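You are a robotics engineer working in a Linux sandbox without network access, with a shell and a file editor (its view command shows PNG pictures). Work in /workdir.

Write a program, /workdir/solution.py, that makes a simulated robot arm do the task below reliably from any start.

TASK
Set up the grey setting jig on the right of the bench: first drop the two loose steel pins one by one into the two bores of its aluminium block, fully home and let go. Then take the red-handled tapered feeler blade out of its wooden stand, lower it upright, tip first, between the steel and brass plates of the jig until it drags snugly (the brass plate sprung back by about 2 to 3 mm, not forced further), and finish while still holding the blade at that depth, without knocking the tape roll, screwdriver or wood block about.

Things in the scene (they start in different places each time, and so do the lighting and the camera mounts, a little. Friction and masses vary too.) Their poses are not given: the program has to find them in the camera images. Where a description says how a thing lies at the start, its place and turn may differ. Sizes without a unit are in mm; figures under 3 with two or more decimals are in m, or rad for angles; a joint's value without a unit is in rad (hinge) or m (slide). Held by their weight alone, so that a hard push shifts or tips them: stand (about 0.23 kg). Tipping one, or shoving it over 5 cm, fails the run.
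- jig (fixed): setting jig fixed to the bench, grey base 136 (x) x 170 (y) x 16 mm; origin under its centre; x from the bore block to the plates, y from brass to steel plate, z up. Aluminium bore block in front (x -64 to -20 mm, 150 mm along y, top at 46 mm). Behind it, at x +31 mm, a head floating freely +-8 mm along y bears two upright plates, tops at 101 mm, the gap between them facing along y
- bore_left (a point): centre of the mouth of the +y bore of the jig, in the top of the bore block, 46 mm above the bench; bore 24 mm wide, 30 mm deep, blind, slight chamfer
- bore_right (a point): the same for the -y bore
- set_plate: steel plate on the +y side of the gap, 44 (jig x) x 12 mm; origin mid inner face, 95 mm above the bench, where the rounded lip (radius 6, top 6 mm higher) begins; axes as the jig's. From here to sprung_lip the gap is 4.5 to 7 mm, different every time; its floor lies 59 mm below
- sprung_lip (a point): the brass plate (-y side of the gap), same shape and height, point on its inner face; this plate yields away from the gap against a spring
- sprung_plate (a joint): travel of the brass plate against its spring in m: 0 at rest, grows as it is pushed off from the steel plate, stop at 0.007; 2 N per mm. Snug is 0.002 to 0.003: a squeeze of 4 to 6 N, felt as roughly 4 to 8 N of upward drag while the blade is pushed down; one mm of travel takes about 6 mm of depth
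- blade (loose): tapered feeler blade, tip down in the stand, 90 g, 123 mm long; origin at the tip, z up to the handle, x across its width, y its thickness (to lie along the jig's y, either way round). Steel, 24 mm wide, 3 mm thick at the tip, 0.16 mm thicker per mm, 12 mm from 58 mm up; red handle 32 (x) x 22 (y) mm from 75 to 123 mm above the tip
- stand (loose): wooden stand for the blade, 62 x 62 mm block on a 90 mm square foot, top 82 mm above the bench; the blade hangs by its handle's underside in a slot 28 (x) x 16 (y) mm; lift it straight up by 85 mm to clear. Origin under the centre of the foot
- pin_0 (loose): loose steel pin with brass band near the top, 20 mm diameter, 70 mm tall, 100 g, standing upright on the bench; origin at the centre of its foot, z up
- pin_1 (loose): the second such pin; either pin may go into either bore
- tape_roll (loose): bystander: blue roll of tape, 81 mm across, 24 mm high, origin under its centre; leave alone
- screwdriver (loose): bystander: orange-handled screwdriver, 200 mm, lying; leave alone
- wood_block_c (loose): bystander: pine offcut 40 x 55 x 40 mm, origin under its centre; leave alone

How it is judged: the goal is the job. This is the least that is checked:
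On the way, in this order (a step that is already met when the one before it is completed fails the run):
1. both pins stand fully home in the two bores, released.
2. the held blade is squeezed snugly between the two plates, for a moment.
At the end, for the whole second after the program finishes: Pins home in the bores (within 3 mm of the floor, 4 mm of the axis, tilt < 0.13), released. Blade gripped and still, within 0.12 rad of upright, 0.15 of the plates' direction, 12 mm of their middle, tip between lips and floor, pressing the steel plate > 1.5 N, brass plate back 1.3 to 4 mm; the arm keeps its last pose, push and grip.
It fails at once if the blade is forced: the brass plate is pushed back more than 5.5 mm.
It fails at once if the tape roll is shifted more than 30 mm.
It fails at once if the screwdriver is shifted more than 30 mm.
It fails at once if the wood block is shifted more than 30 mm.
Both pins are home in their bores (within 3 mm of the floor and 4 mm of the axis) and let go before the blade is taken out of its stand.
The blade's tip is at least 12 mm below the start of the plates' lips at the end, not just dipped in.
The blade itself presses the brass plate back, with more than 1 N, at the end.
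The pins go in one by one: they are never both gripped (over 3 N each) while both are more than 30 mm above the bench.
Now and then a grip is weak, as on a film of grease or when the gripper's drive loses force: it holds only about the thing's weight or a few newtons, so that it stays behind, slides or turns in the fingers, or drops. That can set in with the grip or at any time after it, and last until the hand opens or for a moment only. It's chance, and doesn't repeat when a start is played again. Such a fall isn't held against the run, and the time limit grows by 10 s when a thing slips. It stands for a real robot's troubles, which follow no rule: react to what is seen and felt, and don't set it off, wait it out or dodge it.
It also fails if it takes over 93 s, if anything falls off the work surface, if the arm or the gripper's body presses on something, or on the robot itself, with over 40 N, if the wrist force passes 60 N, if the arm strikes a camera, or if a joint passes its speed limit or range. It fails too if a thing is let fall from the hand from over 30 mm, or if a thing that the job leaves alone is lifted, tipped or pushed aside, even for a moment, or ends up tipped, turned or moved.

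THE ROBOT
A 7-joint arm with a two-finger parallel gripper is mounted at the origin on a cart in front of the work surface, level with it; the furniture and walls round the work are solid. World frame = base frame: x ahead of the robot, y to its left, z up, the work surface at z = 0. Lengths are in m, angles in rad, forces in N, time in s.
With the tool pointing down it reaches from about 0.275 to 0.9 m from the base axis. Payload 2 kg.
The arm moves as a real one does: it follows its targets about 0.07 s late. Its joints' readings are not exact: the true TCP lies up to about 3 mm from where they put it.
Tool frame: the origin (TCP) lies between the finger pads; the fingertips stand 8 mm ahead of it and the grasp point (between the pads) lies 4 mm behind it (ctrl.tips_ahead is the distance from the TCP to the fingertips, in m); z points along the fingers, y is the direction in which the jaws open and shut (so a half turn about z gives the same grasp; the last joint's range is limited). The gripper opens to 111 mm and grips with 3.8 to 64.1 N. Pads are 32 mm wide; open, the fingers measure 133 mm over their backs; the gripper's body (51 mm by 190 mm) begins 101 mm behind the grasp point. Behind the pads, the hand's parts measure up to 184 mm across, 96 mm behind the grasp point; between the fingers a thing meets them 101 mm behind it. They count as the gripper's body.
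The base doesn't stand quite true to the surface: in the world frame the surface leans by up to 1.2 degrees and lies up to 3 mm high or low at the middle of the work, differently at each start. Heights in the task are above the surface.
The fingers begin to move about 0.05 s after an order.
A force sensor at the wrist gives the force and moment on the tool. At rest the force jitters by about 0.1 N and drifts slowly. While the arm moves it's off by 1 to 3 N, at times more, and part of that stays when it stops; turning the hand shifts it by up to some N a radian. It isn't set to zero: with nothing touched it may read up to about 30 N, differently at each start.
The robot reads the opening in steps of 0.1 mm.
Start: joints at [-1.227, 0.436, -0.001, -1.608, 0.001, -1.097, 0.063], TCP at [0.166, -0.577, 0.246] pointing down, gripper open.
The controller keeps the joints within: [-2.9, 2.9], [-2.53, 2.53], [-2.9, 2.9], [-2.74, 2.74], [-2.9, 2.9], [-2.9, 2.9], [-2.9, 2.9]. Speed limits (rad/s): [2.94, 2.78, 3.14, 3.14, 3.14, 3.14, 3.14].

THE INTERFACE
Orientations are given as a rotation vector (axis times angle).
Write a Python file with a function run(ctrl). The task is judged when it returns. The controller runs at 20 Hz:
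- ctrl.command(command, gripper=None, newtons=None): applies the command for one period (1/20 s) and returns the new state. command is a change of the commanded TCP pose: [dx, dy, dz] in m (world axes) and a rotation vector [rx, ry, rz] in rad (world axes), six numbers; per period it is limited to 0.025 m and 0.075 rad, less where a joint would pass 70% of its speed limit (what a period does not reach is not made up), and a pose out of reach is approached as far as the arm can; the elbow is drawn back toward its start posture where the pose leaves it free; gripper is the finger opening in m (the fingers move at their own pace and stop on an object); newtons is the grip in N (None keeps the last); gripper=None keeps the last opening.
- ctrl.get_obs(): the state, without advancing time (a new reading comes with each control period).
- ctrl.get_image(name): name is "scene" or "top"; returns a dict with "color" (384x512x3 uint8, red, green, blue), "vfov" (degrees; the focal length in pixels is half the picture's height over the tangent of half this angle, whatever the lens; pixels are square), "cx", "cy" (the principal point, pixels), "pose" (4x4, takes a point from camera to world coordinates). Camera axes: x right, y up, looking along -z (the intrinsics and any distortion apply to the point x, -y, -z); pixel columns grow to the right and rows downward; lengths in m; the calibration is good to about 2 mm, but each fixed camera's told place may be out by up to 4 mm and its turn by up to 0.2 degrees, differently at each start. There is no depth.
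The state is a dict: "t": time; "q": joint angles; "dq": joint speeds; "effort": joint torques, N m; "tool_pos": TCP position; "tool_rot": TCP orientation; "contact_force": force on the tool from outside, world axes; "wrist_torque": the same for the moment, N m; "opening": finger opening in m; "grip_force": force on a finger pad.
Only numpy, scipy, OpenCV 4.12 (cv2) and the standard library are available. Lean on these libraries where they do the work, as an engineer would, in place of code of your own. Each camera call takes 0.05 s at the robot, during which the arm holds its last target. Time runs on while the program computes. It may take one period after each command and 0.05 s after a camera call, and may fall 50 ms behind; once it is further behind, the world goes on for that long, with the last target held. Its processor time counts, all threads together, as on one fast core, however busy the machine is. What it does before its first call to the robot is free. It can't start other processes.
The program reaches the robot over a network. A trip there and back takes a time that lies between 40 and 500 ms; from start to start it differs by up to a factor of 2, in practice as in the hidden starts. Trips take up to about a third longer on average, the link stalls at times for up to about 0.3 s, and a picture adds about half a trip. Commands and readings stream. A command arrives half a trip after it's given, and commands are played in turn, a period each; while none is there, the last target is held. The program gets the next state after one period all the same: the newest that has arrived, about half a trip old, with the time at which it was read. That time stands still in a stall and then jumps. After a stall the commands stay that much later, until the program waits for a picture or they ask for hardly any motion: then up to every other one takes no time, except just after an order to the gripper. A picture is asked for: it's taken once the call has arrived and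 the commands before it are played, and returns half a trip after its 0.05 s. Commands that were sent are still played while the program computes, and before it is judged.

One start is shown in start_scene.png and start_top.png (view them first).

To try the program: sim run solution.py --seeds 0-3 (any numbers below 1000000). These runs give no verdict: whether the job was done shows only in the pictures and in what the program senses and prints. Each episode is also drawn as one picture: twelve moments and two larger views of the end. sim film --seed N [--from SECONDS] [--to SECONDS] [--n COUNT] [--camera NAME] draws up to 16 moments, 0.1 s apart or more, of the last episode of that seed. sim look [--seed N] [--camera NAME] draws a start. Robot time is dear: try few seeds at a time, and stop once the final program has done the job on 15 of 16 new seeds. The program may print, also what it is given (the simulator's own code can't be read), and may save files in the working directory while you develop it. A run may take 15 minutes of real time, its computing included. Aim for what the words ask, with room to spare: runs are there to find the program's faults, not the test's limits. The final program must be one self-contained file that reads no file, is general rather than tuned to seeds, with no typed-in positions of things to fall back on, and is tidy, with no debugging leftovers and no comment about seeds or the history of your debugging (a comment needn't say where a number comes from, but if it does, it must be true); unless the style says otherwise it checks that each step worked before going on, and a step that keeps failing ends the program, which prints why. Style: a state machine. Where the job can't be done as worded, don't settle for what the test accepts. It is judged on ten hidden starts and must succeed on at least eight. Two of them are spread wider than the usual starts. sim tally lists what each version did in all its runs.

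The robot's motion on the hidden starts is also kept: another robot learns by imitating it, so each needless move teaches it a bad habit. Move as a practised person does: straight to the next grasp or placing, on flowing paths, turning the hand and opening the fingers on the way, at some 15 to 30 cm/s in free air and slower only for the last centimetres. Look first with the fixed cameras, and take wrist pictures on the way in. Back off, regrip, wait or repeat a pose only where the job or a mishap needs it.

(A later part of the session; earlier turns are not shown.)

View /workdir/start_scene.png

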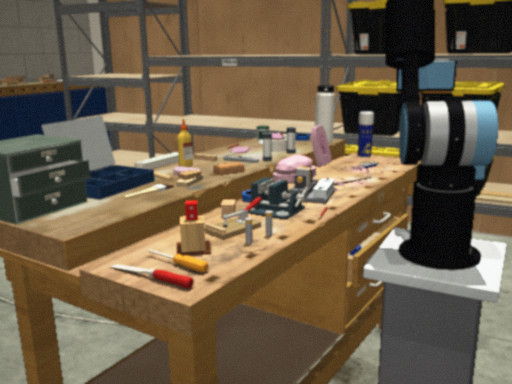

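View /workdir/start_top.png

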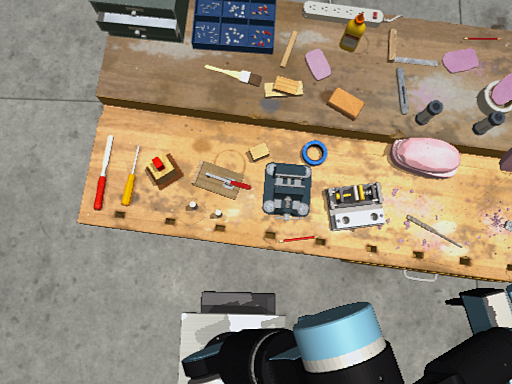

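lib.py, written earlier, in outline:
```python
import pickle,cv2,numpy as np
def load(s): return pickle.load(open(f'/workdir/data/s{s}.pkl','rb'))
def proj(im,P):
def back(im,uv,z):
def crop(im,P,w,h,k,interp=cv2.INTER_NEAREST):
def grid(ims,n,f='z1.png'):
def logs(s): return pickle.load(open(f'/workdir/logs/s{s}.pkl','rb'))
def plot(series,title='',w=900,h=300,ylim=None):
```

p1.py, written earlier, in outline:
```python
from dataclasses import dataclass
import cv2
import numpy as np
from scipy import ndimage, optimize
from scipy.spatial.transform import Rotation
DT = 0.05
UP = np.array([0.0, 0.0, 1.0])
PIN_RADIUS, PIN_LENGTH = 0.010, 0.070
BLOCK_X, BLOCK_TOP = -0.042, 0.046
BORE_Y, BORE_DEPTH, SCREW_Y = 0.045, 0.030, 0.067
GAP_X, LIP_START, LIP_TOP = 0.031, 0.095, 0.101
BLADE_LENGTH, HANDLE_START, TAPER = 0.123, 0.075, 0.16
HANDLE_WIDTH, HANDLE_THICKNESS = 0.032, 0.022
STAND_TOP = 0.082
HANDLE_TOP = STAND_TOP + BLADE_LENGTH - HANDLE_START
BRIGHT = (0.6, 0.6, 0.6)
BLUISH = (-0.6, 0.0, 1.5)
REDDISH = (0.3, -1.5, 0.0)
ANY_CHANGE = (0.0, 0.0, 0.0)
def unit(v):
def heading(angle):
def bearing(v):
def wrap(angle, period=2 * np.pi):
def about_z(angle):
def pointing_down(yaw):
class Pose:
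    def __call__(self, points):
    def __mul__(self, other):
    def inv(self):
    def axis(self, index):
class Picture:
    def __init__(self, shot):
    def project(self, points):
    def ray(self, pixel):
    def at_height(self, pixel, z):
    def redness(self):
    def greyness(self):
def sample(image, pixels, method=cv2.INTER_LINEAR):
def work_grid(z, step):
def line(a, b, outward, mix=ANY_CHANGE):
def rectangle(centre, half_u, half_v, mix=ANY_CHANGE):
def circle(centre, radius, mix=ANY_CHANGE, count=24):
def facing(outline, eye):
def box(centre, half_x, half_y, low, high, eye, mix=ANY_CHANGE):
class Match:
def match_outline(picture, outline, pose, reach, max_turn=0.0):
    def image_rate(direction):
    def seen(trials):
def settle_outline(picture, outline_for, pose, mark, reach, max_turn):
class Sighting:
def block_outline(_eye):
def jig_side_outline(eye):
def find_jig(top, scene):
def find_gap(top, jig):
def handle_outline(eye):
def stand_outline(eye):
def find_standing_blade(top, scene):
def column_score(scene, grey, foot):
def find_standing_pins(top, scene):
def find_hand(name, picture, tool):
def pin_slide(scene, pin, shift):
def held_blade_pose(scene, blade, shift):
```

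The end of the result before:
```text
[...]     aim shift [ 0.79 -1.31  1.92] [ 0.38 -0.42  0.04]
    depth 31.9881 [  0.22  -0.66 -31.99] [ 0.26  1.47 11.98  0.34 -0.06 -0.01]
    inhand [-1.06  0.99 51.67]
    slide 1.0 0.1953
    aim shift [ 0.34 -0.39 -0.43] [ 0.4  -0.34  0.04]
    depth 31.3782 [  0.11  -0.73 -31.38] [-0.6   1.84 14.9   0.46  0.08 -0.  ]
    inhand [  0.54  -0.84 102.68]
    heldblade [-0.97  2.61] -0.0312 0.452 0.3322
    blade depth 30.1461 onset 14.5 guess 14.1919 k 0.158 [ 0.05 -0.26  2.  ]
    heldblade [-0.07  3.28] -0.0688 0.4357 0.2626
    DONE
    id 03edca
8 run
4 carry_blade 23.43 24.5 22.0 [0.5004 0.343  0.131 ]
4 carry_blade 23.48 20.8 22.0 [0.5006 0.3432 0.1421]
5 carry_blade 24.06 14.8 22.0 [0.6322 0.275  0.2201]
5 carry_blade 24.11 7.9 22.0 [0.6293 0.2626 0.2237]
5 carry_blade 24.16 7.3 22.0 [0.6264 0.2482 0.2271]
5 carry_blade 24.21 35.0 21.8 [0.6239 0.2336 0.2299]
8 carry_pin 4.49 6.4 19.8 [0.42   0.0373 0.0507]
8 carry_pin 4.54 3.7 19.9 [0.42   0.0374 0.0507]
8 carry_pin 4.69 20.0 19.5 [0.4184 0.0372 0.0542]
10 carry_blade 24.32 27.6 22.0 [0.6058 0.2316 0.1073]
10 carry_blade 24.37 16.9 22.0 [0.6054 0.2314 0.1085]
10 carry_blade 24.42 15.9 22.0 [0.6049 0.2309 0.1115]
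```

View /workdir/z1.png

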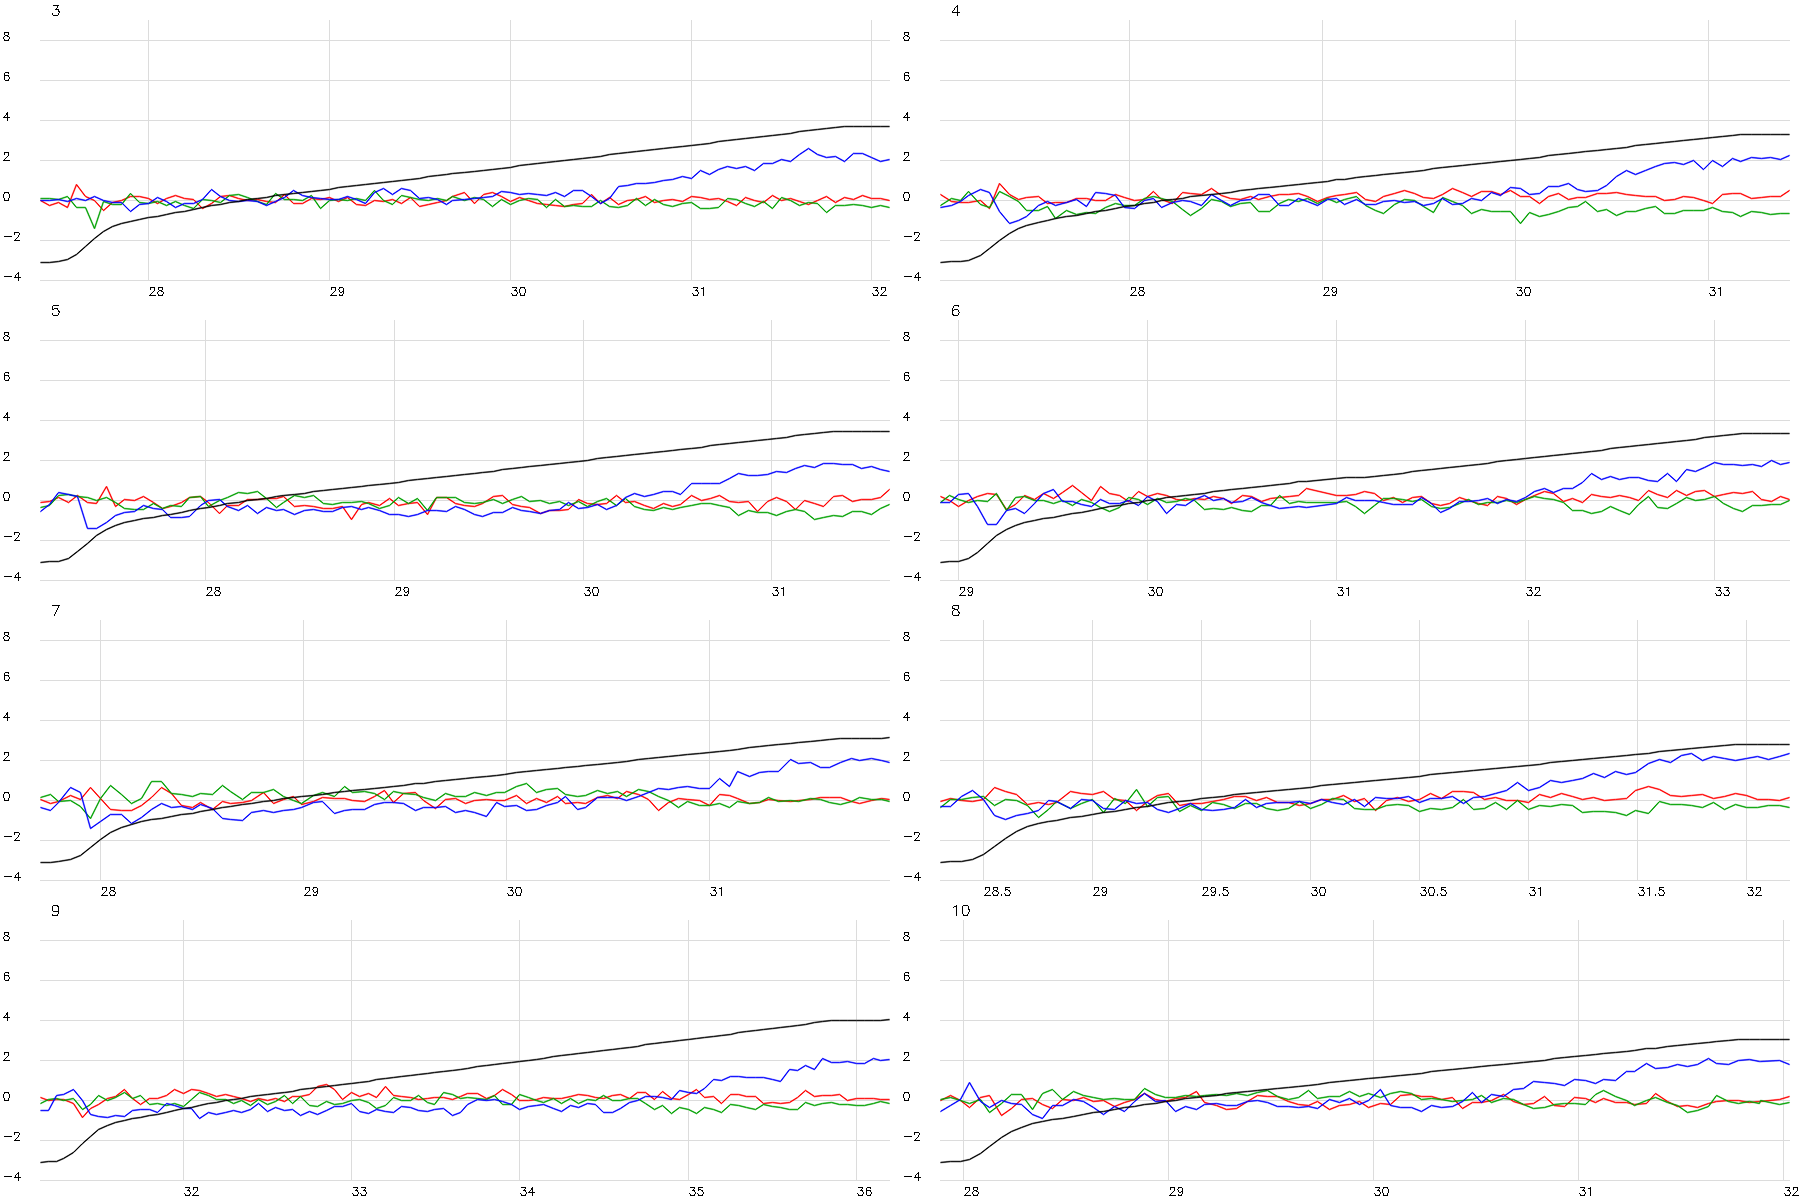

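```bash
cd /workdir; awk '/^seed 9:/,/release_pin/' out.txt | grep hand; python3 - <<'E'
from lib import *
o=[]
for s in (4,5,8,9,10):
    L,I=logs(s);t=np.array([x[3]['t'] for x in L])
    o.append(plot([(t,np.array([x[3]['grip_force'] for x in L])),(t,np.array([x[3]['tool_pos'][2]*100 for x in L])),(t,np.array([x[3]['contact_force'][2]-L[0][3]['contact_force'][2] for x in L])),(t[1:],np.linalg.norm(np.diff([x[1] for x in L],axis=0),axis=1)*2000)],str(s),w=1800,h=260))
grid(o,1)
L,I=logs(9)
f0=None
for st,p,g,ob in L:
    if 3.5<ob['t']<5 or 7.5<ob['t']<13.6:
        w=np.r_[ob['contact_force'],ob['wrist_torque']];f0=w if f0 is None else f0
        print(st[:6],round(ob['t'],2),(p*1e3).round(1),((ob['tool_pos']-p)*1e3).round(1),(w-f0).round(2),round(ob['opening']*1e3,1))
o=[]
for s in range(3,11):
  for st,n,im,ob,h,_ in logs(s)[1]:
    if n=='scene' and st in('carry_blade','set_blade'): o.append(crop(im,ob['tool_pos']-[0,0,.05],16,28,7,cv2.INTER_CUBIC))
grid(o,8,'z2.png')
E
```

View /workdir/z1.png

View /workdir/z2.png

```text
    hand scene [ 1.38 -0.12] [0.44 0.48 0.5 ]
    hand top [-0.08 -1.67] [0.82 0.81 0.73 0.72 0.61 0.62]
    inhand [-3.12  3.79 57.7 ]
    hand scene [1.12 0.5 ] [0.47 0.48 0.51]
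    hand top [-0.29 -1.42] [0.85 0.12 0.48 0.23 0.62 0.64]
grip_p 3.55 [469.8  98.1 113.3] [-10.7 -21.8  21.3] [0. 0. 0. 0. 0. 0.] 46.0
grip_p 3.6 [472.  102.9 104.6] [ -7.8 -15.3  23.2] [ 0.3   1.67  1.53  0.04 -0.03  0.01] 46.0
grip_p 3.65 [473.  105.2  95.3] [-4.8 -8.1 24.2] [ 0.91  3.3   0.7   0.1  -0.06  0.01] 46.0
grip_p 3.7 [473.2 105.5  85.4] [-2.4 -1.7 25.1] [ 0.16  0.63  0.44  0.1  -0.06  0.  ] 46.0
grip_p 3.75 [473.2 105.5  76.9] [-1.   2.1 24.1] [-0.78  1.47 -0.57  0.07 -0.02  0.  ] 46.0
grip_p 3.8 [473.2 105.5  70.2] [-0.1  3.4 21.2] [ 0.85  1.43  0.27  0.04 -0.05 -0.  ] 46.0
grip_p 3.85 [473.2 105.5  64.9] [-0.2  2.9 17.2] [-0.29  0.49  0.04 -0.01 -0.02  0.  ] 46.0
grip_p 3.9 [473.2 105.5  60.8] [-1.1  1.7 13.1] [-0.21  0.37 -0.23 -0.05  0.02 -0.  ] 46.0
grip_p 3.95 [473.2 105.5  57.5] [-1.7  0.8  9.9] [ 0.19  0.42 -0.95 -0.05  0.02 -0.  ] 46.0
grip_p 4.0 [473.2 105.5  55. ] [-1.5  0.2  7.7] [ 0.36  1.14 -0.47 -0.05  0.02 -0.01] 46.0
grip_p 4.05 [473.2 105.5  53. ] [-0.9 -0.1  6.3] [ 0.25  0.81 -0.35 -0.05 -0.01  0.01] 46.0
grip_p 4.1 [473.2 105.5  51.5] [-0.4 -0.3  5.4] [ 0.15  0.5  -0.18 -0.05 -0.01  0.01] 46.0
grip_p 4.14 [473.2 105.5  50.6] [-0.2 -0.3  4.7] [ 0.36  1.06  0.26 -0.05  0.    0.01] 46.0
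grip_p 4.2 [473.2 105.5  50. ] [-0.2 -0.5  3.5] [ 0.2   1.22  0.31 -0.05 -0.01  0.  ] 46.0
grip_p 4.25 [473.2 105.5  50. ] [-0.4 -0.6  2.3] [ 0.12  0.67  0.25 -0.05  0.01 -0.  ] 46.0
grip_p 4.3 [473.2 105.5  50. ] [-0.4 -0.7  1.6] [-0.    0.86  0.47 -0.04  0.01  0.01] 46.0
grip_p 4.35 [473.2 105.5  50. ] [-0.3 -0.7  1.2] [ 0.22  1.01  0.42 -0.05  0.01  0.  ] 41.2
carry_ 4.65 [473.2 105.5  50.9] [ 0.3 -0.4  0.2] [ 0.16  0.93  1.61 -0.04  0.   -0.02] 19.8
carry_ 4.69 [473.2 105.5  53.4] [ 0.3 -0.4 -2.3] [-0.14  0.35  1.61 -0.12  0.09  0.  ] 19.8
carry_ 4.75 [473.2 105.5  57.7] [ 0.1 -0.2 -6.3] [ 0.46  0.92 -1.27 -0.01 -0.02 -0.  ] 19.8
carry_ 4.8 [473.2 105.5  63.7] [ -0.7  -0.5 -11.1] [ 0.34  0.49 -1.77 -0.04  0.01  0.01] 19.8
carry_ 4.85 [473.2 105.5  71.4] [ -1.5  -0.9 -15.6] [-0.01  0.79 -2.26 -0.06  0.03 -0.  ] 19.8
carry_ 4.9 [473.2 105.5  80.7] [ -1.8  -1.1 -19.5] [ 0.76  1.38 -1.54 -0.06  0.02 -0.01] 19.8
carry_ 4.95 [473.2 105.5  91.9] [ -1.7  -1.  -22.9] [-0.2   1.16 -1.35 -0.05  0.01  0.  ] 19.8
carry_ 7.55 [ 488.7 -425.1  126.1] [0.9 0.4 3.6] [-0.12  0.9  -0.78 -0.05  0.02 -0.  ] 19.8
carry_ 7.6 [ 488.7 -425.1  126.1] [1.1 0.5 2.7] [-0.15  0.96 -0.76 -0.03  0.01 -0.  ] 19.8
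carry_ 7.65 [ 488.7 -425.1  126.1] [1.3 0.6 2.1] [ 0.08  0.72 -0.65 -0.03 -0.   -0.  ] 19.8
insert 7.92 [ 488.8 -425.1  125.2] [ 0.5 -0.1  2.1] [ 0.14  0.89 -0.83 -0.05  0.    0.  ] 19.8
insert 7.97 [ 488.9 -425.2  122.7] [ 0.3 -0.2  4.5] [ 0.23  1.13 -0.3  -0.04 -0.    0.01] 19.8
insert 8.03 [ 489.1 -425.2  118.6] [ 0.2 -0.5  8. ] [-0.06  0.95 -0.04 -0.05  0.01  0.01] 19.8
insert 8.07 [ 489.3 -425.3  115.3] [ 0.3 -0.9  9.5] [ 0.69  0.93  0.49 -0.05  0.01  0.  ] 19.8
insert 8.12 [ 489.3 -425.3  112.8] [ 0.6 -1.   8.6] [ 0.12  0.78  0.21 -0.06 -0.02 -0.  ] 19.8
insert 8.18 [ 489.3 -425.3  110.8] [ 0.5 -0.7  6.4] [ 0.27  0.49 -1.04 -0.06 -0.    0.  ] 19.8
insert 8.22 [ 489.3 -425.3  109.3] [-0.  -0.2  3.9] [ 1.06  0.75 -1.41 -0.04  0.    0.  ] 19.8
insert 8.28 [ 489.3 -425.3  108.1] [-0.5  0.1  2.1] [ 0.39  0.45 -1.29 -0.03  0.01  0.  ] 19.8
insert 8.32 [ 489.3 -425.3  107.2] [-0.6  0.2  1.1] [-0.    0.8  -1.2  -0.03  0.   -0.  ] 19.8
insert 8.38 [ 489.3 -425.3  106.5] [-0.5 -0.   0.9] [ 0.02  0.56 -1.07 -0.04  0.01  0.01] 19.8
insert 8.43 [ 489.3 -425.3  106. ] [-0.3 -0.2  1. ] [-0.1   0.81 -1.01 -0.04  0.01  0.  ] 19.8
insert 8.47 [ 489.3 -425.3  105.5] [-0.  -0.4  1.4] [-0.02  0.88 -0.35 -0.05 -0.    0.  ] 19.8
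insert 8.53 [ 489.3 -425.3  105. ] [ 0.1 -0.6  1.7] [-0.21  0.6  -0.45 -0.05  0.    0.01] 19.8
insert 8.57 [ 489.3 -425.3  104.5] [ 0.2 -0.6  2.1] [-0.08  0.77 -0.57 -0.04  0.    0.  ] 19.8
insert 8.62 [ 489.3 -425.3  104. ] [ 0.3 -0.6  2.3] [-0.02  1.05 -0.6  -0.04 -0.01 -0.  ] 19.8
insert 8.67 [ 489.3 -425.3  103.5] [ 0.3 -0.6  2.3] [ 0.11  0.92 -0.69 -0.04  0.    0.  ] 19.8
insert 8.72 [ 489.3 -425.3  103. ] [ 0.2 -0.6  2.2] [-0.03  1.08 -0.45 -0.04  0.01  0.  ] 19.8
insert 8.78 [ 489.3 -425.3  102.5] [ 0.2 -0.5  2. ] [ 0.2   1.06 -0.55 -0.04 -0.   -0.  ] 19.8
insert 8.82 [ 489.3 -425.3  102. ] [ 0.2 -0.5  1.9] [ 0.14  0.84 -0.82 -0.04 -0.   -0.  ] 19.8
insert 8.88 [ 489.3 -425.3  101.5] [ 0.1 -0.5  1.8] [ 0.49  1.04 -0.83 -0.04  0.01  0.01] 19.8
insert 8.93 [ 489.3 -425.3  101. ] [ 0.1 -0.5  1.7] [ 0.31  1.07 -0.73 -0.05  0.01 -0.  ] 19.8
insert 8.97 [ 489.3 -425.3  100.5] [ 0.1 -0.5  1.7] [ 0.16  0.9  -0.85 -0.04  0.01  0.  ] 19.8
insert 9.03 [ 489.3 -425.3  100. ] [ 0.1 -0.5  1.7] [-0.05  0.85 -0.94 -0.05  0.01  0.  ] 19.8
insert 9.07 [ 489.3 -425.3   99.3] [ 0.1 -0.5  1.8] [-0.15  0.97 -0.89 -0.04  0.   -0.  ] 19.8
insert 9.12 [ 489.3 -425.3   98.5] [ 0.1 -0.5  2.2] [-0.01  0.68 -0.33 -0.03 -0.   -0.  ] 19.8
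insert 9.18 [ 489.3 -425.3   97.2] [ 0.3 -0.7  3.2] [ 0.82  2.   10.5   0.2  -0.06 -0.02] 19.8
insert 9.22 [ 489.3 -425.3  100.4] [ 0.7 -1.  -0.1] [ 0.71  2.67 16.81  0.37  0.03 -0.03] 19.8
insert 9.28 [ 489.3 -425.3  100.4] [ 0.9 -1.2 -0.2] [ 0.12  2.61 15.93  0.36  0.15 -0.02] 19.8
insert 9.32 [ 489.3 -425.3  100.4] [ 0.6 -1.   0. ] [-0.47  1.62  4.53  0.15  0.15 -0.01] 19.8
insert 9.38 [ 489.3 -425.3  100.4] [ 0.4 -0.8  0.2] [-0.29  1.4   1.47  0.04  0.12 -0.01] 19.8
insert 9.43 [ 489.3 -425.3  100.4] [ 0.4 -0.8  0.1] [-0.24  1.01  2.98  0.03  0.11 -0.  ] 19.8
insert 9.47 [ 489.3 -425.3  100.4] [ 0.4 -0.8  0.1] [ 0.03  1.27  3.64  0.06  0.09 -0.  ] 19.8
insert 9.53 [ 489.3 -425.3  100.4] [ 0.4 -0.8  0.1] [ 0.06  1.12  4.2   0.04  0.06 -0.02] 19.8
insert 9.57 [ 489.3 -425.3  100.4] [ 0.4 -0.7  0.1] [-0.08  1.03  3.88  0.02  0.05  0.01] 19.8
insert 9.62 [ 489.3 -425.3  100.9] [ 0.3 -0.7 -0.4] [ 0.    1.12  3.03 -0.    0.02  0.  ] 19.8
insert 9.68 [ 489.3 -425.3  102. ] [ 0.2 -0.6 -1.4] [ 0.23  0.88  1.34 -0.06 -0.    0.01] 19.8
insert 9.72 [ 489.3 -425.3  102.9] [-0.  -0.3 -2.1] [-0.01  0.84 -0.85 -0.05 -0.01  0.  ] 19.8
insert 9.78 [ 489.3 -425.3  103.4] [-0.4  0.  -2. ] [ 0.23  0.65 -0.57 -0.03  0.   -0.  ] 19.8
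insert 9.82 [ 489.3 -425.3  103.4] [-0.6  0.2 -1.1] [ 0.18  0.7  -0.47 -0.04  0.   -0.01] 19.8
insert 9.88 [ 489.3 -425.3  103.4] [-0.7  0.2 -0.3] [ 0.13  0.44 -0.33 -0.05  0.02 -0.02] 19.8
insert 9.93 [ 489.3 -425.3  103.4] [-0.6  0.1  0.3] [ 0.17  0.84 -0.28 -0.05  0.01 -0.  ] 19.8
insert 9.97 [ 489.3 -425.3  103.4] [-0.5 -0.   0.5] [ 0.16  0.85 -0.66 -0.05  0.   -0.01] 19.8
insert 10.03 [ 489.3 -425.3  103.4] [-0.4 -0.1  0.6] [ 0.21  0.87 -1.04 -0.04  0.01 -0.01] 19.8
insert 10.07 [ 489.3 -425.3  103.4] [-0.3 -0.2  0.6] [-0.01  0.9  -0.76 -0.04 -0.    0.01] 19.8
insert 10.12 [ 489.5 -424.7  103.4] [-0.4 -0.8  0.6] [ 0.04  0.84 -0.81 -0.04  0.    0.  ] 19.8
insert 10.18 [ 490.  -423.8  103.5] [-0.8 -1.8  0.6] [ 0.03  0.77 -0.8  -0.05  0.   -0.  ] 19.8
insert 10.22 [ 490.3 -423.3  103.5] [-1.  -2.2  0.6] [-0.04  0.72 -0.82 -0.06  0.01 -0.  ] 19.8
insert 10.28 [ 490.3 -423.3  103. ] [-0.8 -2.   1.1] [ 0.14  0.56 -0.84 -0.06  0.01  0.  ] 19.8
insert 10.32 [ 490.3 -423.3  102.5] [-0.4 -1.6  1.7] [ 0.45  0.78 -0.87 -0.04 -0.01  0.  ] 19.8
insert 10.38 [ 490.3 -423.3  102. ] [-0.1 -1.2  2.1] [ 0.28  0.88 -0.88 -0.03  0.    0.  ] 19.8
insert 10.43 [ 490.3 -423.3  101.5] [ 0.1 -1.   2.5] [ 0.27  0.73 -0.89 -0.03  0.01 -0.  ] 19.8
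insert 10.47 [ 490.3 -423.3  101. ] [ 0.2 -1.   2.7] [ 0.08  0.87 -1.04 -0.05  0.01 -0.  ] 19.8
insert 10.53 [ 490.3 -423.3  100.5] [ 0.3 -1.   3. ] [ 0.12  0.61 -0.84 -0.05  0.   -0.  ] 19.8
insert 10.57 [ 490.3 -423.3  100. ] [ 0.3 -1.   3.1] [-0.03  1.05 -0.86 -0.04  0.01 -0.01] 19.8
insert 10.62 [ 490.3 -423.3   99.4] [ 0.3 -0.9  3.1] [ 0.16  0.68 -1.05 -0.05  0.    0.  ] 19.8
insert 10.68 [ 490.3 -423.3   98.5] [ 0.3 -0.8  3.1] [-0.04  0.48 -1.15 -0.05  0.01  0.  ] 19.8
insert 10.72 [ 490.3 -423.3   97.3] [ 0.2 -0.7  3.6] [ 0.11  0.63 -0.92 -0.04  0.   -0.  ] 19.8
insert 10.78 [ 490.3 -423.3   95.7] [ 0.5 -0.9  4.4] [ 0.67  0.89 11.19  0.02 -0.13 -0.01] 19.8
insert 10.82 [ 490.3 -423.3  100.1] [ 1.2 -1.6 -0.5] [ 1.78  1.09 17.66  0.02 -0.18 -0.  ] 19.8
insert 10.87 [ 490.3 -423.3  100.1] [ 1.6 -2.1 -0.7] [ 1.88 -0.3  16.92 -0.14 -0.09  0.01] 19.8
insert 10.93 [ 490.3 -423.3  100.1] [ 0.9 -1.6 -0.2] [ 0.92  0.91  4.82  0.05 -0.04 -0.  ] 19.8
insert 10.97 [ 490.3 -423.3  100.1] [ 0.5 -1.1  0.2] [-0.08  0.85  2.11 -0.04  0.04 -0.  ] 19.8
insert 11.03 [ 490.3 -423.3  100.1] [ 0.6 -0.9  0.3] [-0.11  0.62  1.6  -0.14  0.09  0.01] 19.8
insert 11.07 [ 490.3 -423.3  100.1] [ 0.6 -0.8  0.2] [-0.2   0.48  2.14 -0.19  0.08  0.01] 19.8
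insert 11.12 [ 490.3 -423.3  100.1] [ 0.5 -0.7  0.2] [-0.07 -0.01  2.72 -0.22  0.08  0.01] 19.8
insert 11.18 [ 490.3 -423.3  100.1] [ 0.5 -0.7  0.2] [ 0.11  0.04  3.09 -0.27  0.09  0.02] 19.8
insert 11.22 [ 490.3 -423.3  100.6] [ 0.5 -0.6 -0.3] [ 0.15  0.02  2.39 -0.25  0.05  0.01] 19.8
insert 11.28 [ 490.3 -423.3  101.7] [ 0.5 -0.4 -1.3] [ 0.35  0.27  1.48 -0.21 -0.01  0.01] 19.8
insert 11.32 [ 490.3 -423.3  102.6] [ 0.4 -0.1 -2. ] [ 0.5   0.2  -0.92 -0.09 -0.04  0.  ] 19.6
insert 11.38 [ 490.3 -423.3  103.1] [-0.1  0.4 -1.9] [ 0.37  0.28 -1.03 -0.04  0.01  0.01] 19.6
insert 11.43 [ 490.3 -423.3  103.1] [-0.3  0.6 -1. ] [ 0.07  0.45 -0.86 -0.04  0.    0.  ] 19.6
insert 11.47 [ 490.3 -423.3  103.1] [-0.4  0.5 -0.2] [-0.07  0.36 -0.29 -0.05 -0.   -0.  ] 19.6
insert 11.53 [ 490.3 -423.3  103.1] [-0.4  0.3  0.3] [ 0.05  0.25 -0.22 -0.05 -0.   -0.  ] 19.6
insert 11.57 [ 490.3 -423.3  103.1] [-0.4  0.2  0.5] [ 0.18  0.43 -0.56 -0.05  0.   -0.  ] 19.6
insert 11.62 [ 490.3 -423.3  103.1] [-0.4  0.1  0.5] [-0.09  0.57 -0.95 -0.04  0.01  0.  ] 19.6
insert 11.68 [ 490.3 -423.3  103.1] [-0.3  0.   0.6] [-0.16  0.83 -1.03 -0.05  0.01  0.  ] 19.6
insert 11.72 [ 491.  -422.8  103.2] [-0.9 -0.5  0.6] [-0.02  0.73 -0.97 -0.04 -0.   -0.  ] 19.6
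insert 11.78 [ 492.1 -422.2  103.2] [-1.9 -1.3  0.6] [-0.15  0.66 -0.96 -0.05  0.01  0.01] 19.6
insert 11.82 [ 492.8 -421.8  103.3] [-2.2 -1.7  0.8] [-0.48  0.55 -1.04 -0.07  0.04  0.  ] 19.6
insert 11.88 [ 492.8 -421.8  102.8] [-1.5 -1.6  1.6] [-0.28  0.42 -0.34 -0.06  0.02 -0.  ] 19.6
insert 11.93 [ 492.8 -421.8  102.3] [-0.5 -1.3  2.4] [ 0.12  0.53 -0.59 -0.06 -0.02  0.  ] 19.6
insert 11.97 [ 492.8 -421.8  101.8] [ 0.1 -0.9  2.9] [ 0.19  0.61 -0.34 -0.05 -0.03 -0.  ] 19.6
insert 12.03 [ 492.8 -421.8  101.3] [ 0.2 -0.6  3. ] [ 0.22  0.63 -0.38 -0.02  0.01  0.  ] 19.6
insert 12.07 [ 492.8 -421.8  100.8] [ 0.4 -0.7  2.9] [-0.07  0.85 -0.74 -0.04  0.01  0.  ] 19.6
insert 12.12 [ 492.8 -421.8  100.3] [ 0.5 -0.9  2.8] [ 0.05  0.79 -0.97 -0.05 -0.01  0.  ] 19.6
insert 12.18 [ 492.8 -421.8   99.8] [ 0.5 -1.   2.5] [ 0.14  0.5  -0.77 -0.05  0.   -0.01] 19.6
insert 12.22 [ 492.8 -421.8   99.1] [ 0.4 -0.9  2.4] [ 0.32  0.35 -0.83 -0.05 -0.    0.  ] 19.6
insert 12.28 [ 492.8 -421.8   98.1] [ 0.2 -0.8  2.7] [ 0.29  0.58 -0.76 -0.04  0.01  0.  ] 19.6
insert 12.32 [ 492.8 -421.8   96.8] [ 0.2 -0.7  3.4] [ 0.06  1.02 -0.59 -0.04  0.01  0.  ] 19.6
insert 12.38 [ 492.8 -421.8   94.9] [ 0.2 -0.7  4.3] [ 0.21  1.44 -0.33 -0.04  0.01  0.  ] 19.6
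insert 12.43 [ 492.8 -421.8   92.4] [ 0.3 -0.7  5.5] [-0.16  0.86 -0.05 -0.04 -0.01  0.01] 19.6
insert 12.47 [ 492.8 -421.8   89.9] [ 0.4 -0.7  6.3] [-0.35  1.44 -0.2  -0.04  0.01  0.  ] 19.6
insert 12.53 [ 492.8 -421.8   87.4] [ 0.4 -0.7  6.5] [-0.03  0.51 -0.79 -0.05 -0.01  0.  ] 19.6
insert 12.57 [ 492.8 -421.8   84.9] [ 0.3 -0.7  6.2] [ 0.45  0.98 -0.72 -0.04 -0.01 -0.01] 19.6
insert 12.62 [ 492.8 -421.8   82.4] [ 0.1 -0.5  5.8] [ 0.52  1.54 -1.26 -0.1   0.    0.  ] 19.6
insert 12.68 [ 492.8 -421.8   79.9] [-0.  -0.5  5.5] [ 0.2   0.8  -0.71 -0.13 -0.02  0.  ] 19.6
insert 12.72 [ 492.8 -421.8   78.1] [-0.  -0.5  4.7] [-0.11 -0.08 -1.06 -0.15 -0.01  0.  ] 19.6
insert 12.78 [ 492.8 -421.8   76.9] [-0.  -0.5  3.4] [ 0.55 -0.54 -1.41 -0.19 -0.01 -0.01] 19.6
insert 12.82 [ 492.8 -421.8   76. ] [-0.1 -0.5  2.5] [ 0.25 -0.07 -1.3  -0.21 -0.03 -0.  ] 19.6
insert 12.88 [ 492.8 -421.8   75.5] [-0.2 -0.5  1.4] [ 0.27 -0.14 -0.57 -0.26 -0.03  0.01] 19.6
insert 12.93 [ 492.8 -421.8   75. ] [-0.1 -0.5  1. ] [ 0.35 -0.15 -0.6  -0.23 -0.02  0.  ] 19.6
insert 12.97 [ 492.8 -421.8   74.7] [-0.1 -0.5  1. ] [ 0.13  0.15 -0.56 -0.2  -0.01  0.01] 19.6
insert 13.03 [ 492.8 -421.8   74.3] [ 0.  -0.5  1.3] [ 0.03  0.05 -0.44 -0.21  0.03 -0.01] 19.6
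insert 13.07 [ 492.8 -421.8   74. ] [ 0.1 -0.5  1.5] [-0.23  0.08 -0.35 -0.24  0.08  0.  ] 19.8
insert 13.12 [ 492.8 -421.8   73.6] [ 0.2 -0.5  1.8] [-0.2  -0.1  -0.08 -0.22  0.09  0.01] 19.8
insert 13.18 [ 492.8 -421.8   73.3] [ 0.2 -0.6  1.9] [-0.46 -0.36 -0.29 -0.23  0.08 -0.  ] 19.8
insert 13.22 [ 492.8 -421.8   72.9] [ 0.2 -0.6  1.9] [-0.22 -0.58 -0.42 -0.25  0.08  0.  ] 19.8
insert 13.28 [ 492.8 -421.8   72.6] [ 0.2 -0.6  1.8] [-0.09 -0.36 -0.33 -0.26  0.08  0.  ] 19.8
insert 13.32 [ 492.8 -421.8   72.2] [ 0.2 -0.5  1.7] [-0.23 -0.54 -0.17 -0.29  0.09  0.01] 19.8
insert 13.38 [ 492.8 -421.8   71.9] [ 0.2 -0.5  1.6] [-0.44 -0.61 -0.48 -0.32  0.1  -0.01] 19.8
insert 13.43 [ 492.8 -421.8   71.5] [ 0.2 -0.5  1.5] [-0.68 -0.42 -0.13 -0.35  0.11 -0.  ] 19.8
insert 13.47 [ 492.8 -421.8   71.2] [ 0.2 -0.5  1.5] [-0.82 -0.26 -0.43 -0.36  0.13  0.  ] 19.8
insert 13.53 [ 492.8 -421.8   70.8] [ 0.2 -0.5  1.5] [-0.38 -0.54 -0.28 -0.39  0.13  0.  ] 19.8
insert 13.57 [ 492.8 -421.8   70.5] [ 0.2 -0.5  1.5] [-0.54 -0.53 -0.37 -0.41  0.14  0.01] 19.8
```

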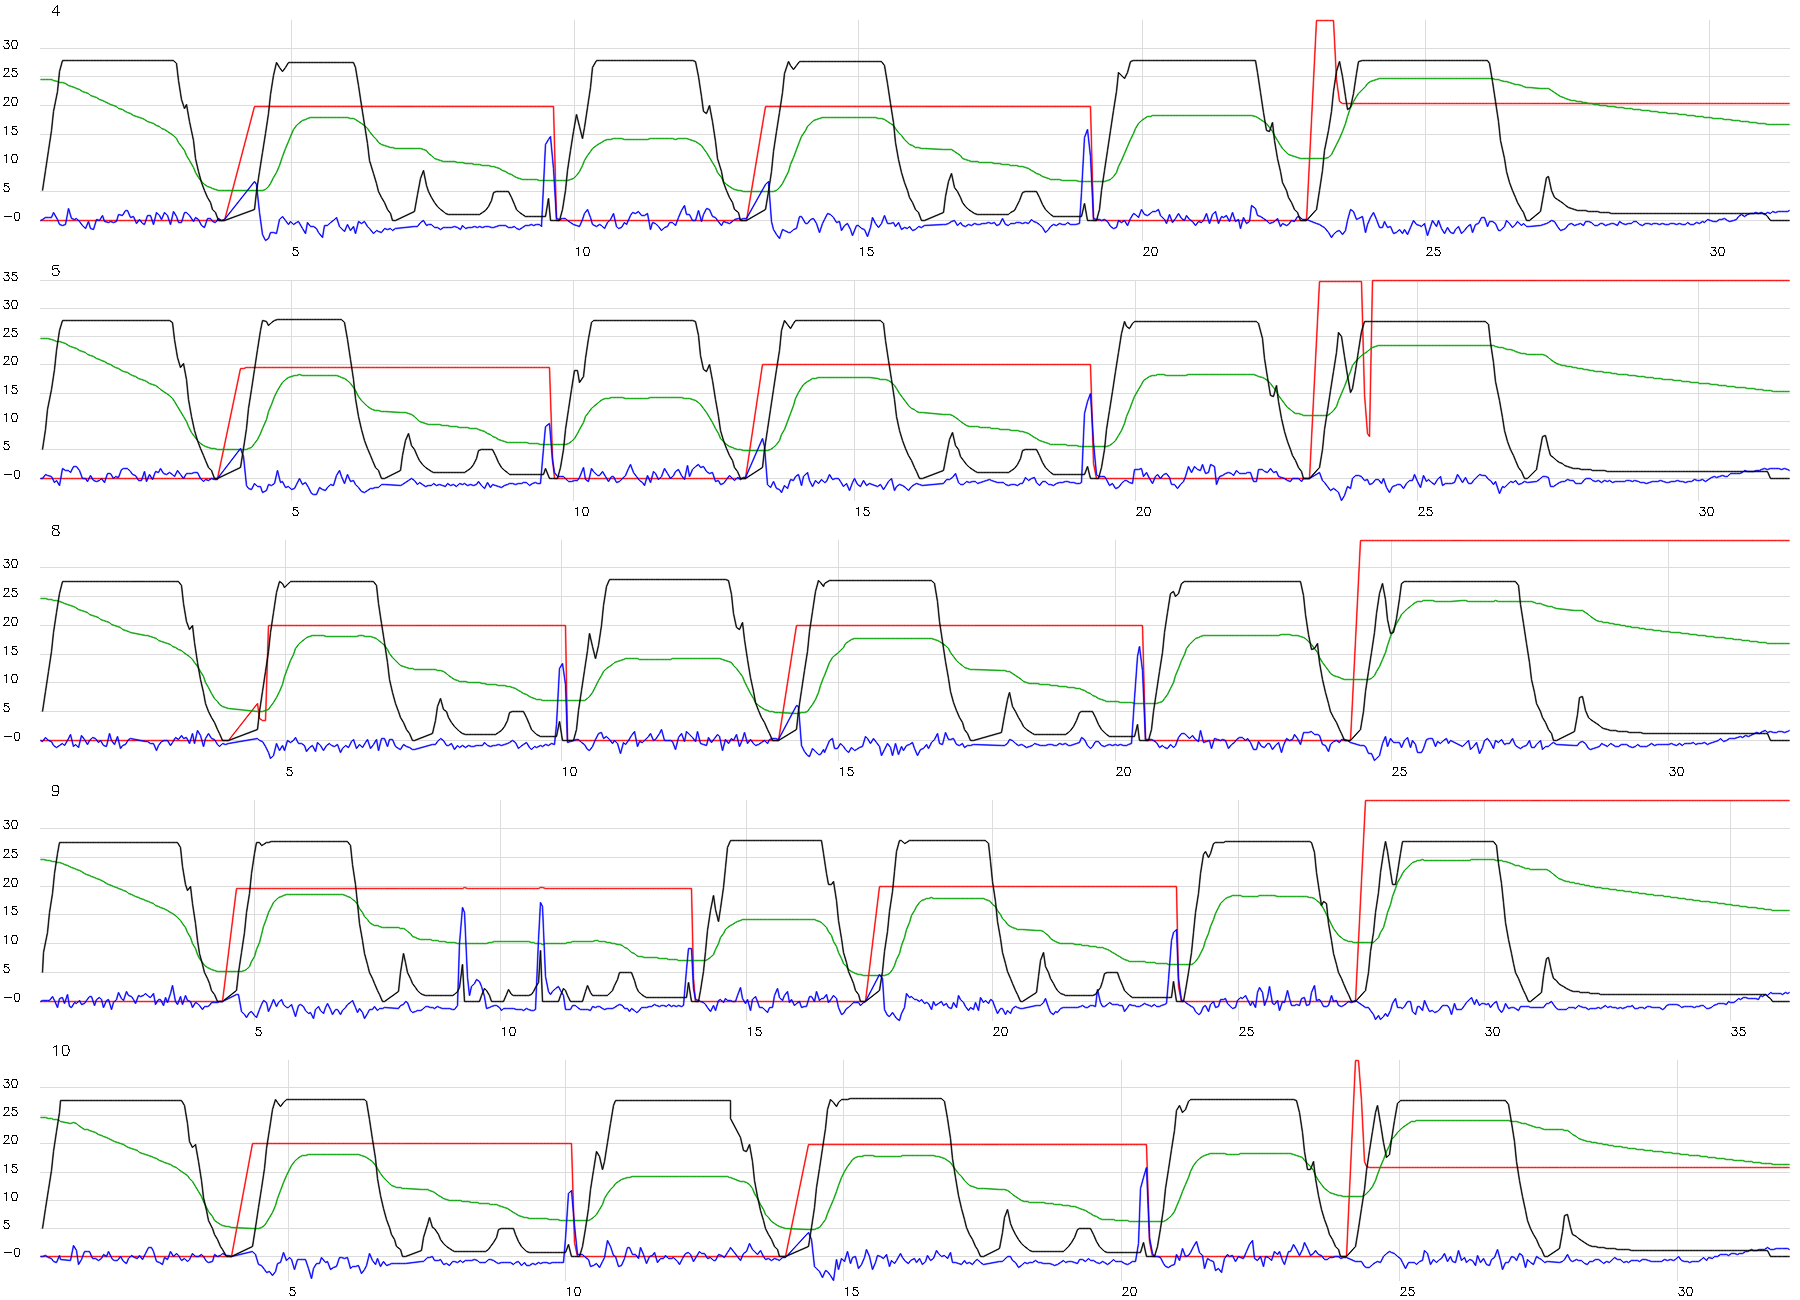

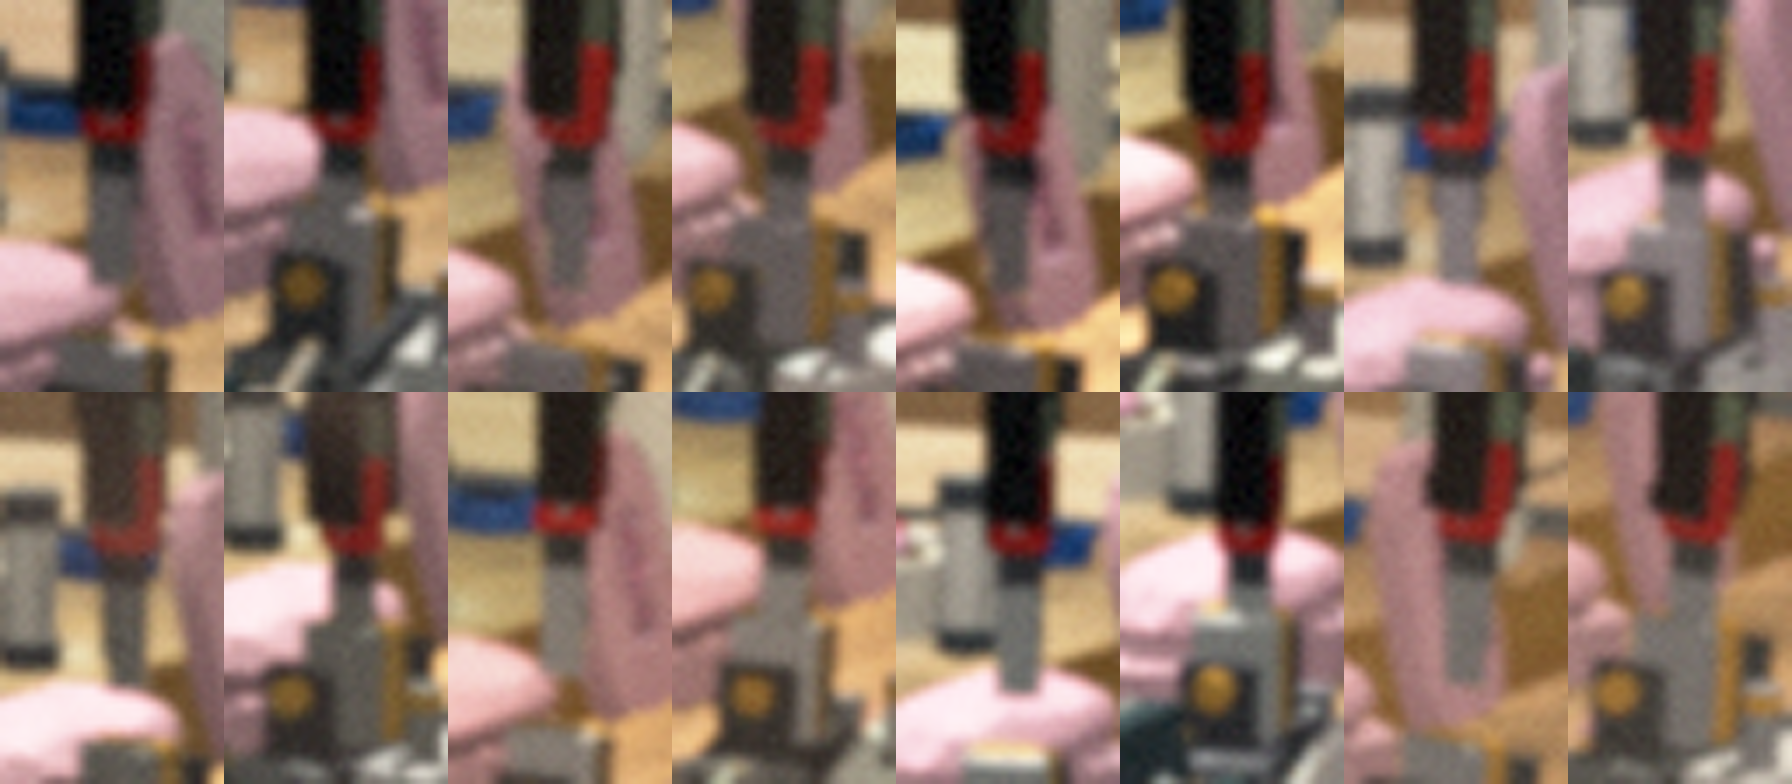

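```bash
cd /workdir; cat > t4.py <<'E'
from lib import *
import p1,sys
from p1 import *
p1.DBG=lambda *a:0
o=[];E=[];W=[]
for s in sys.argv[1:]:
    L,I=logs(s)
    top,sc=Picture(I[0][2]),Picture(I[1][2]);j=find_jig(top,sc)
    J=Pose(top.at_height(j.pixels['top'],BLOCK_TOP)-about_z(j.yaw).apply([BLOCK_X,0,BLOCK_TOP]),about_z(j.yaw))
    c=[x for x in I if x[0]=='grip_blade' and x[1]=='top']
    if not c: continue
    im=c[0][2];p=Picture(im);r=[]
    o.append(crop(im,J([BLOCK_X,0,.06]),30,18,7,cv2.INTER_CUBIC))
    for y in (-BORE_Y,BORE_Y):
        h=J([BLOCK_X,y,.086]);m=match_outline(p,circle(np.zeros(3),.01),Pose(h,about_z(0)),1.4)
        e=(p.at_height(p.project(h)+m.shift,.086)-h)[:2]*1e3;r+=[*e,m.seen.mean()];E.append(e)
    print(s,np.round(r,2))
    for x in I:
        if x[0]=='grip_pin' and x[1]=='top':
            p=Picture(x[2]);T=Pose(x[3]['tool_pos'],Rotation.from_rotvec(x[3]['tool_rot']));sh=find_hand('top',p,T);p.centre=p.centre+sh;w=[]
            for sg in (1,-1):
                m=match_outline(p,line((-.02,sg*.09,-.205),(.02,sg*.09,-.205),(0,sg,0),BRIGHT),T,1.);c=T([0,sg*.09,-.205])
                w.append(T.inv()(p.at_height(p.project(c)+m.shift,c[2]))[1])
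            W.append((w[0]-w[1])*500)
print(np.median(E,0),np.std(E,0),'half len',np.mean(W),np.std(W));grid(o,4)
E
python3 t4.py 3 4 5 6 7 8 9 10
```

View /workdir/z1.png

```text
3 [ 1.73  0.68  0.56 -1.05  0.45  0.54]
4 [ 2.32 -0.57  0.6  -0.33 -2.34  0.58]
5 [ 1.34  0.7   0.56 -0.28 -0.51  0.46]
6 [ 0.65  0.92  0.51 -0.93 -0.66  0.44]
7 [-1.04  1.12  0.59 -0.91  0.84  0.57]
8 [ 1.08  0.45  0.48 -0.42 -0.77  0.4 ]
9 [ 0.92  1.97  0.53 -2.14 -0.48  0.47]
10 [ 0.51 -0.7   0.56 -1.54 -2.59  0.52]
[-0.3041 -0.0152] [1.2268 1.1826] half len 89.58825850413385 0.12618289348951053
```

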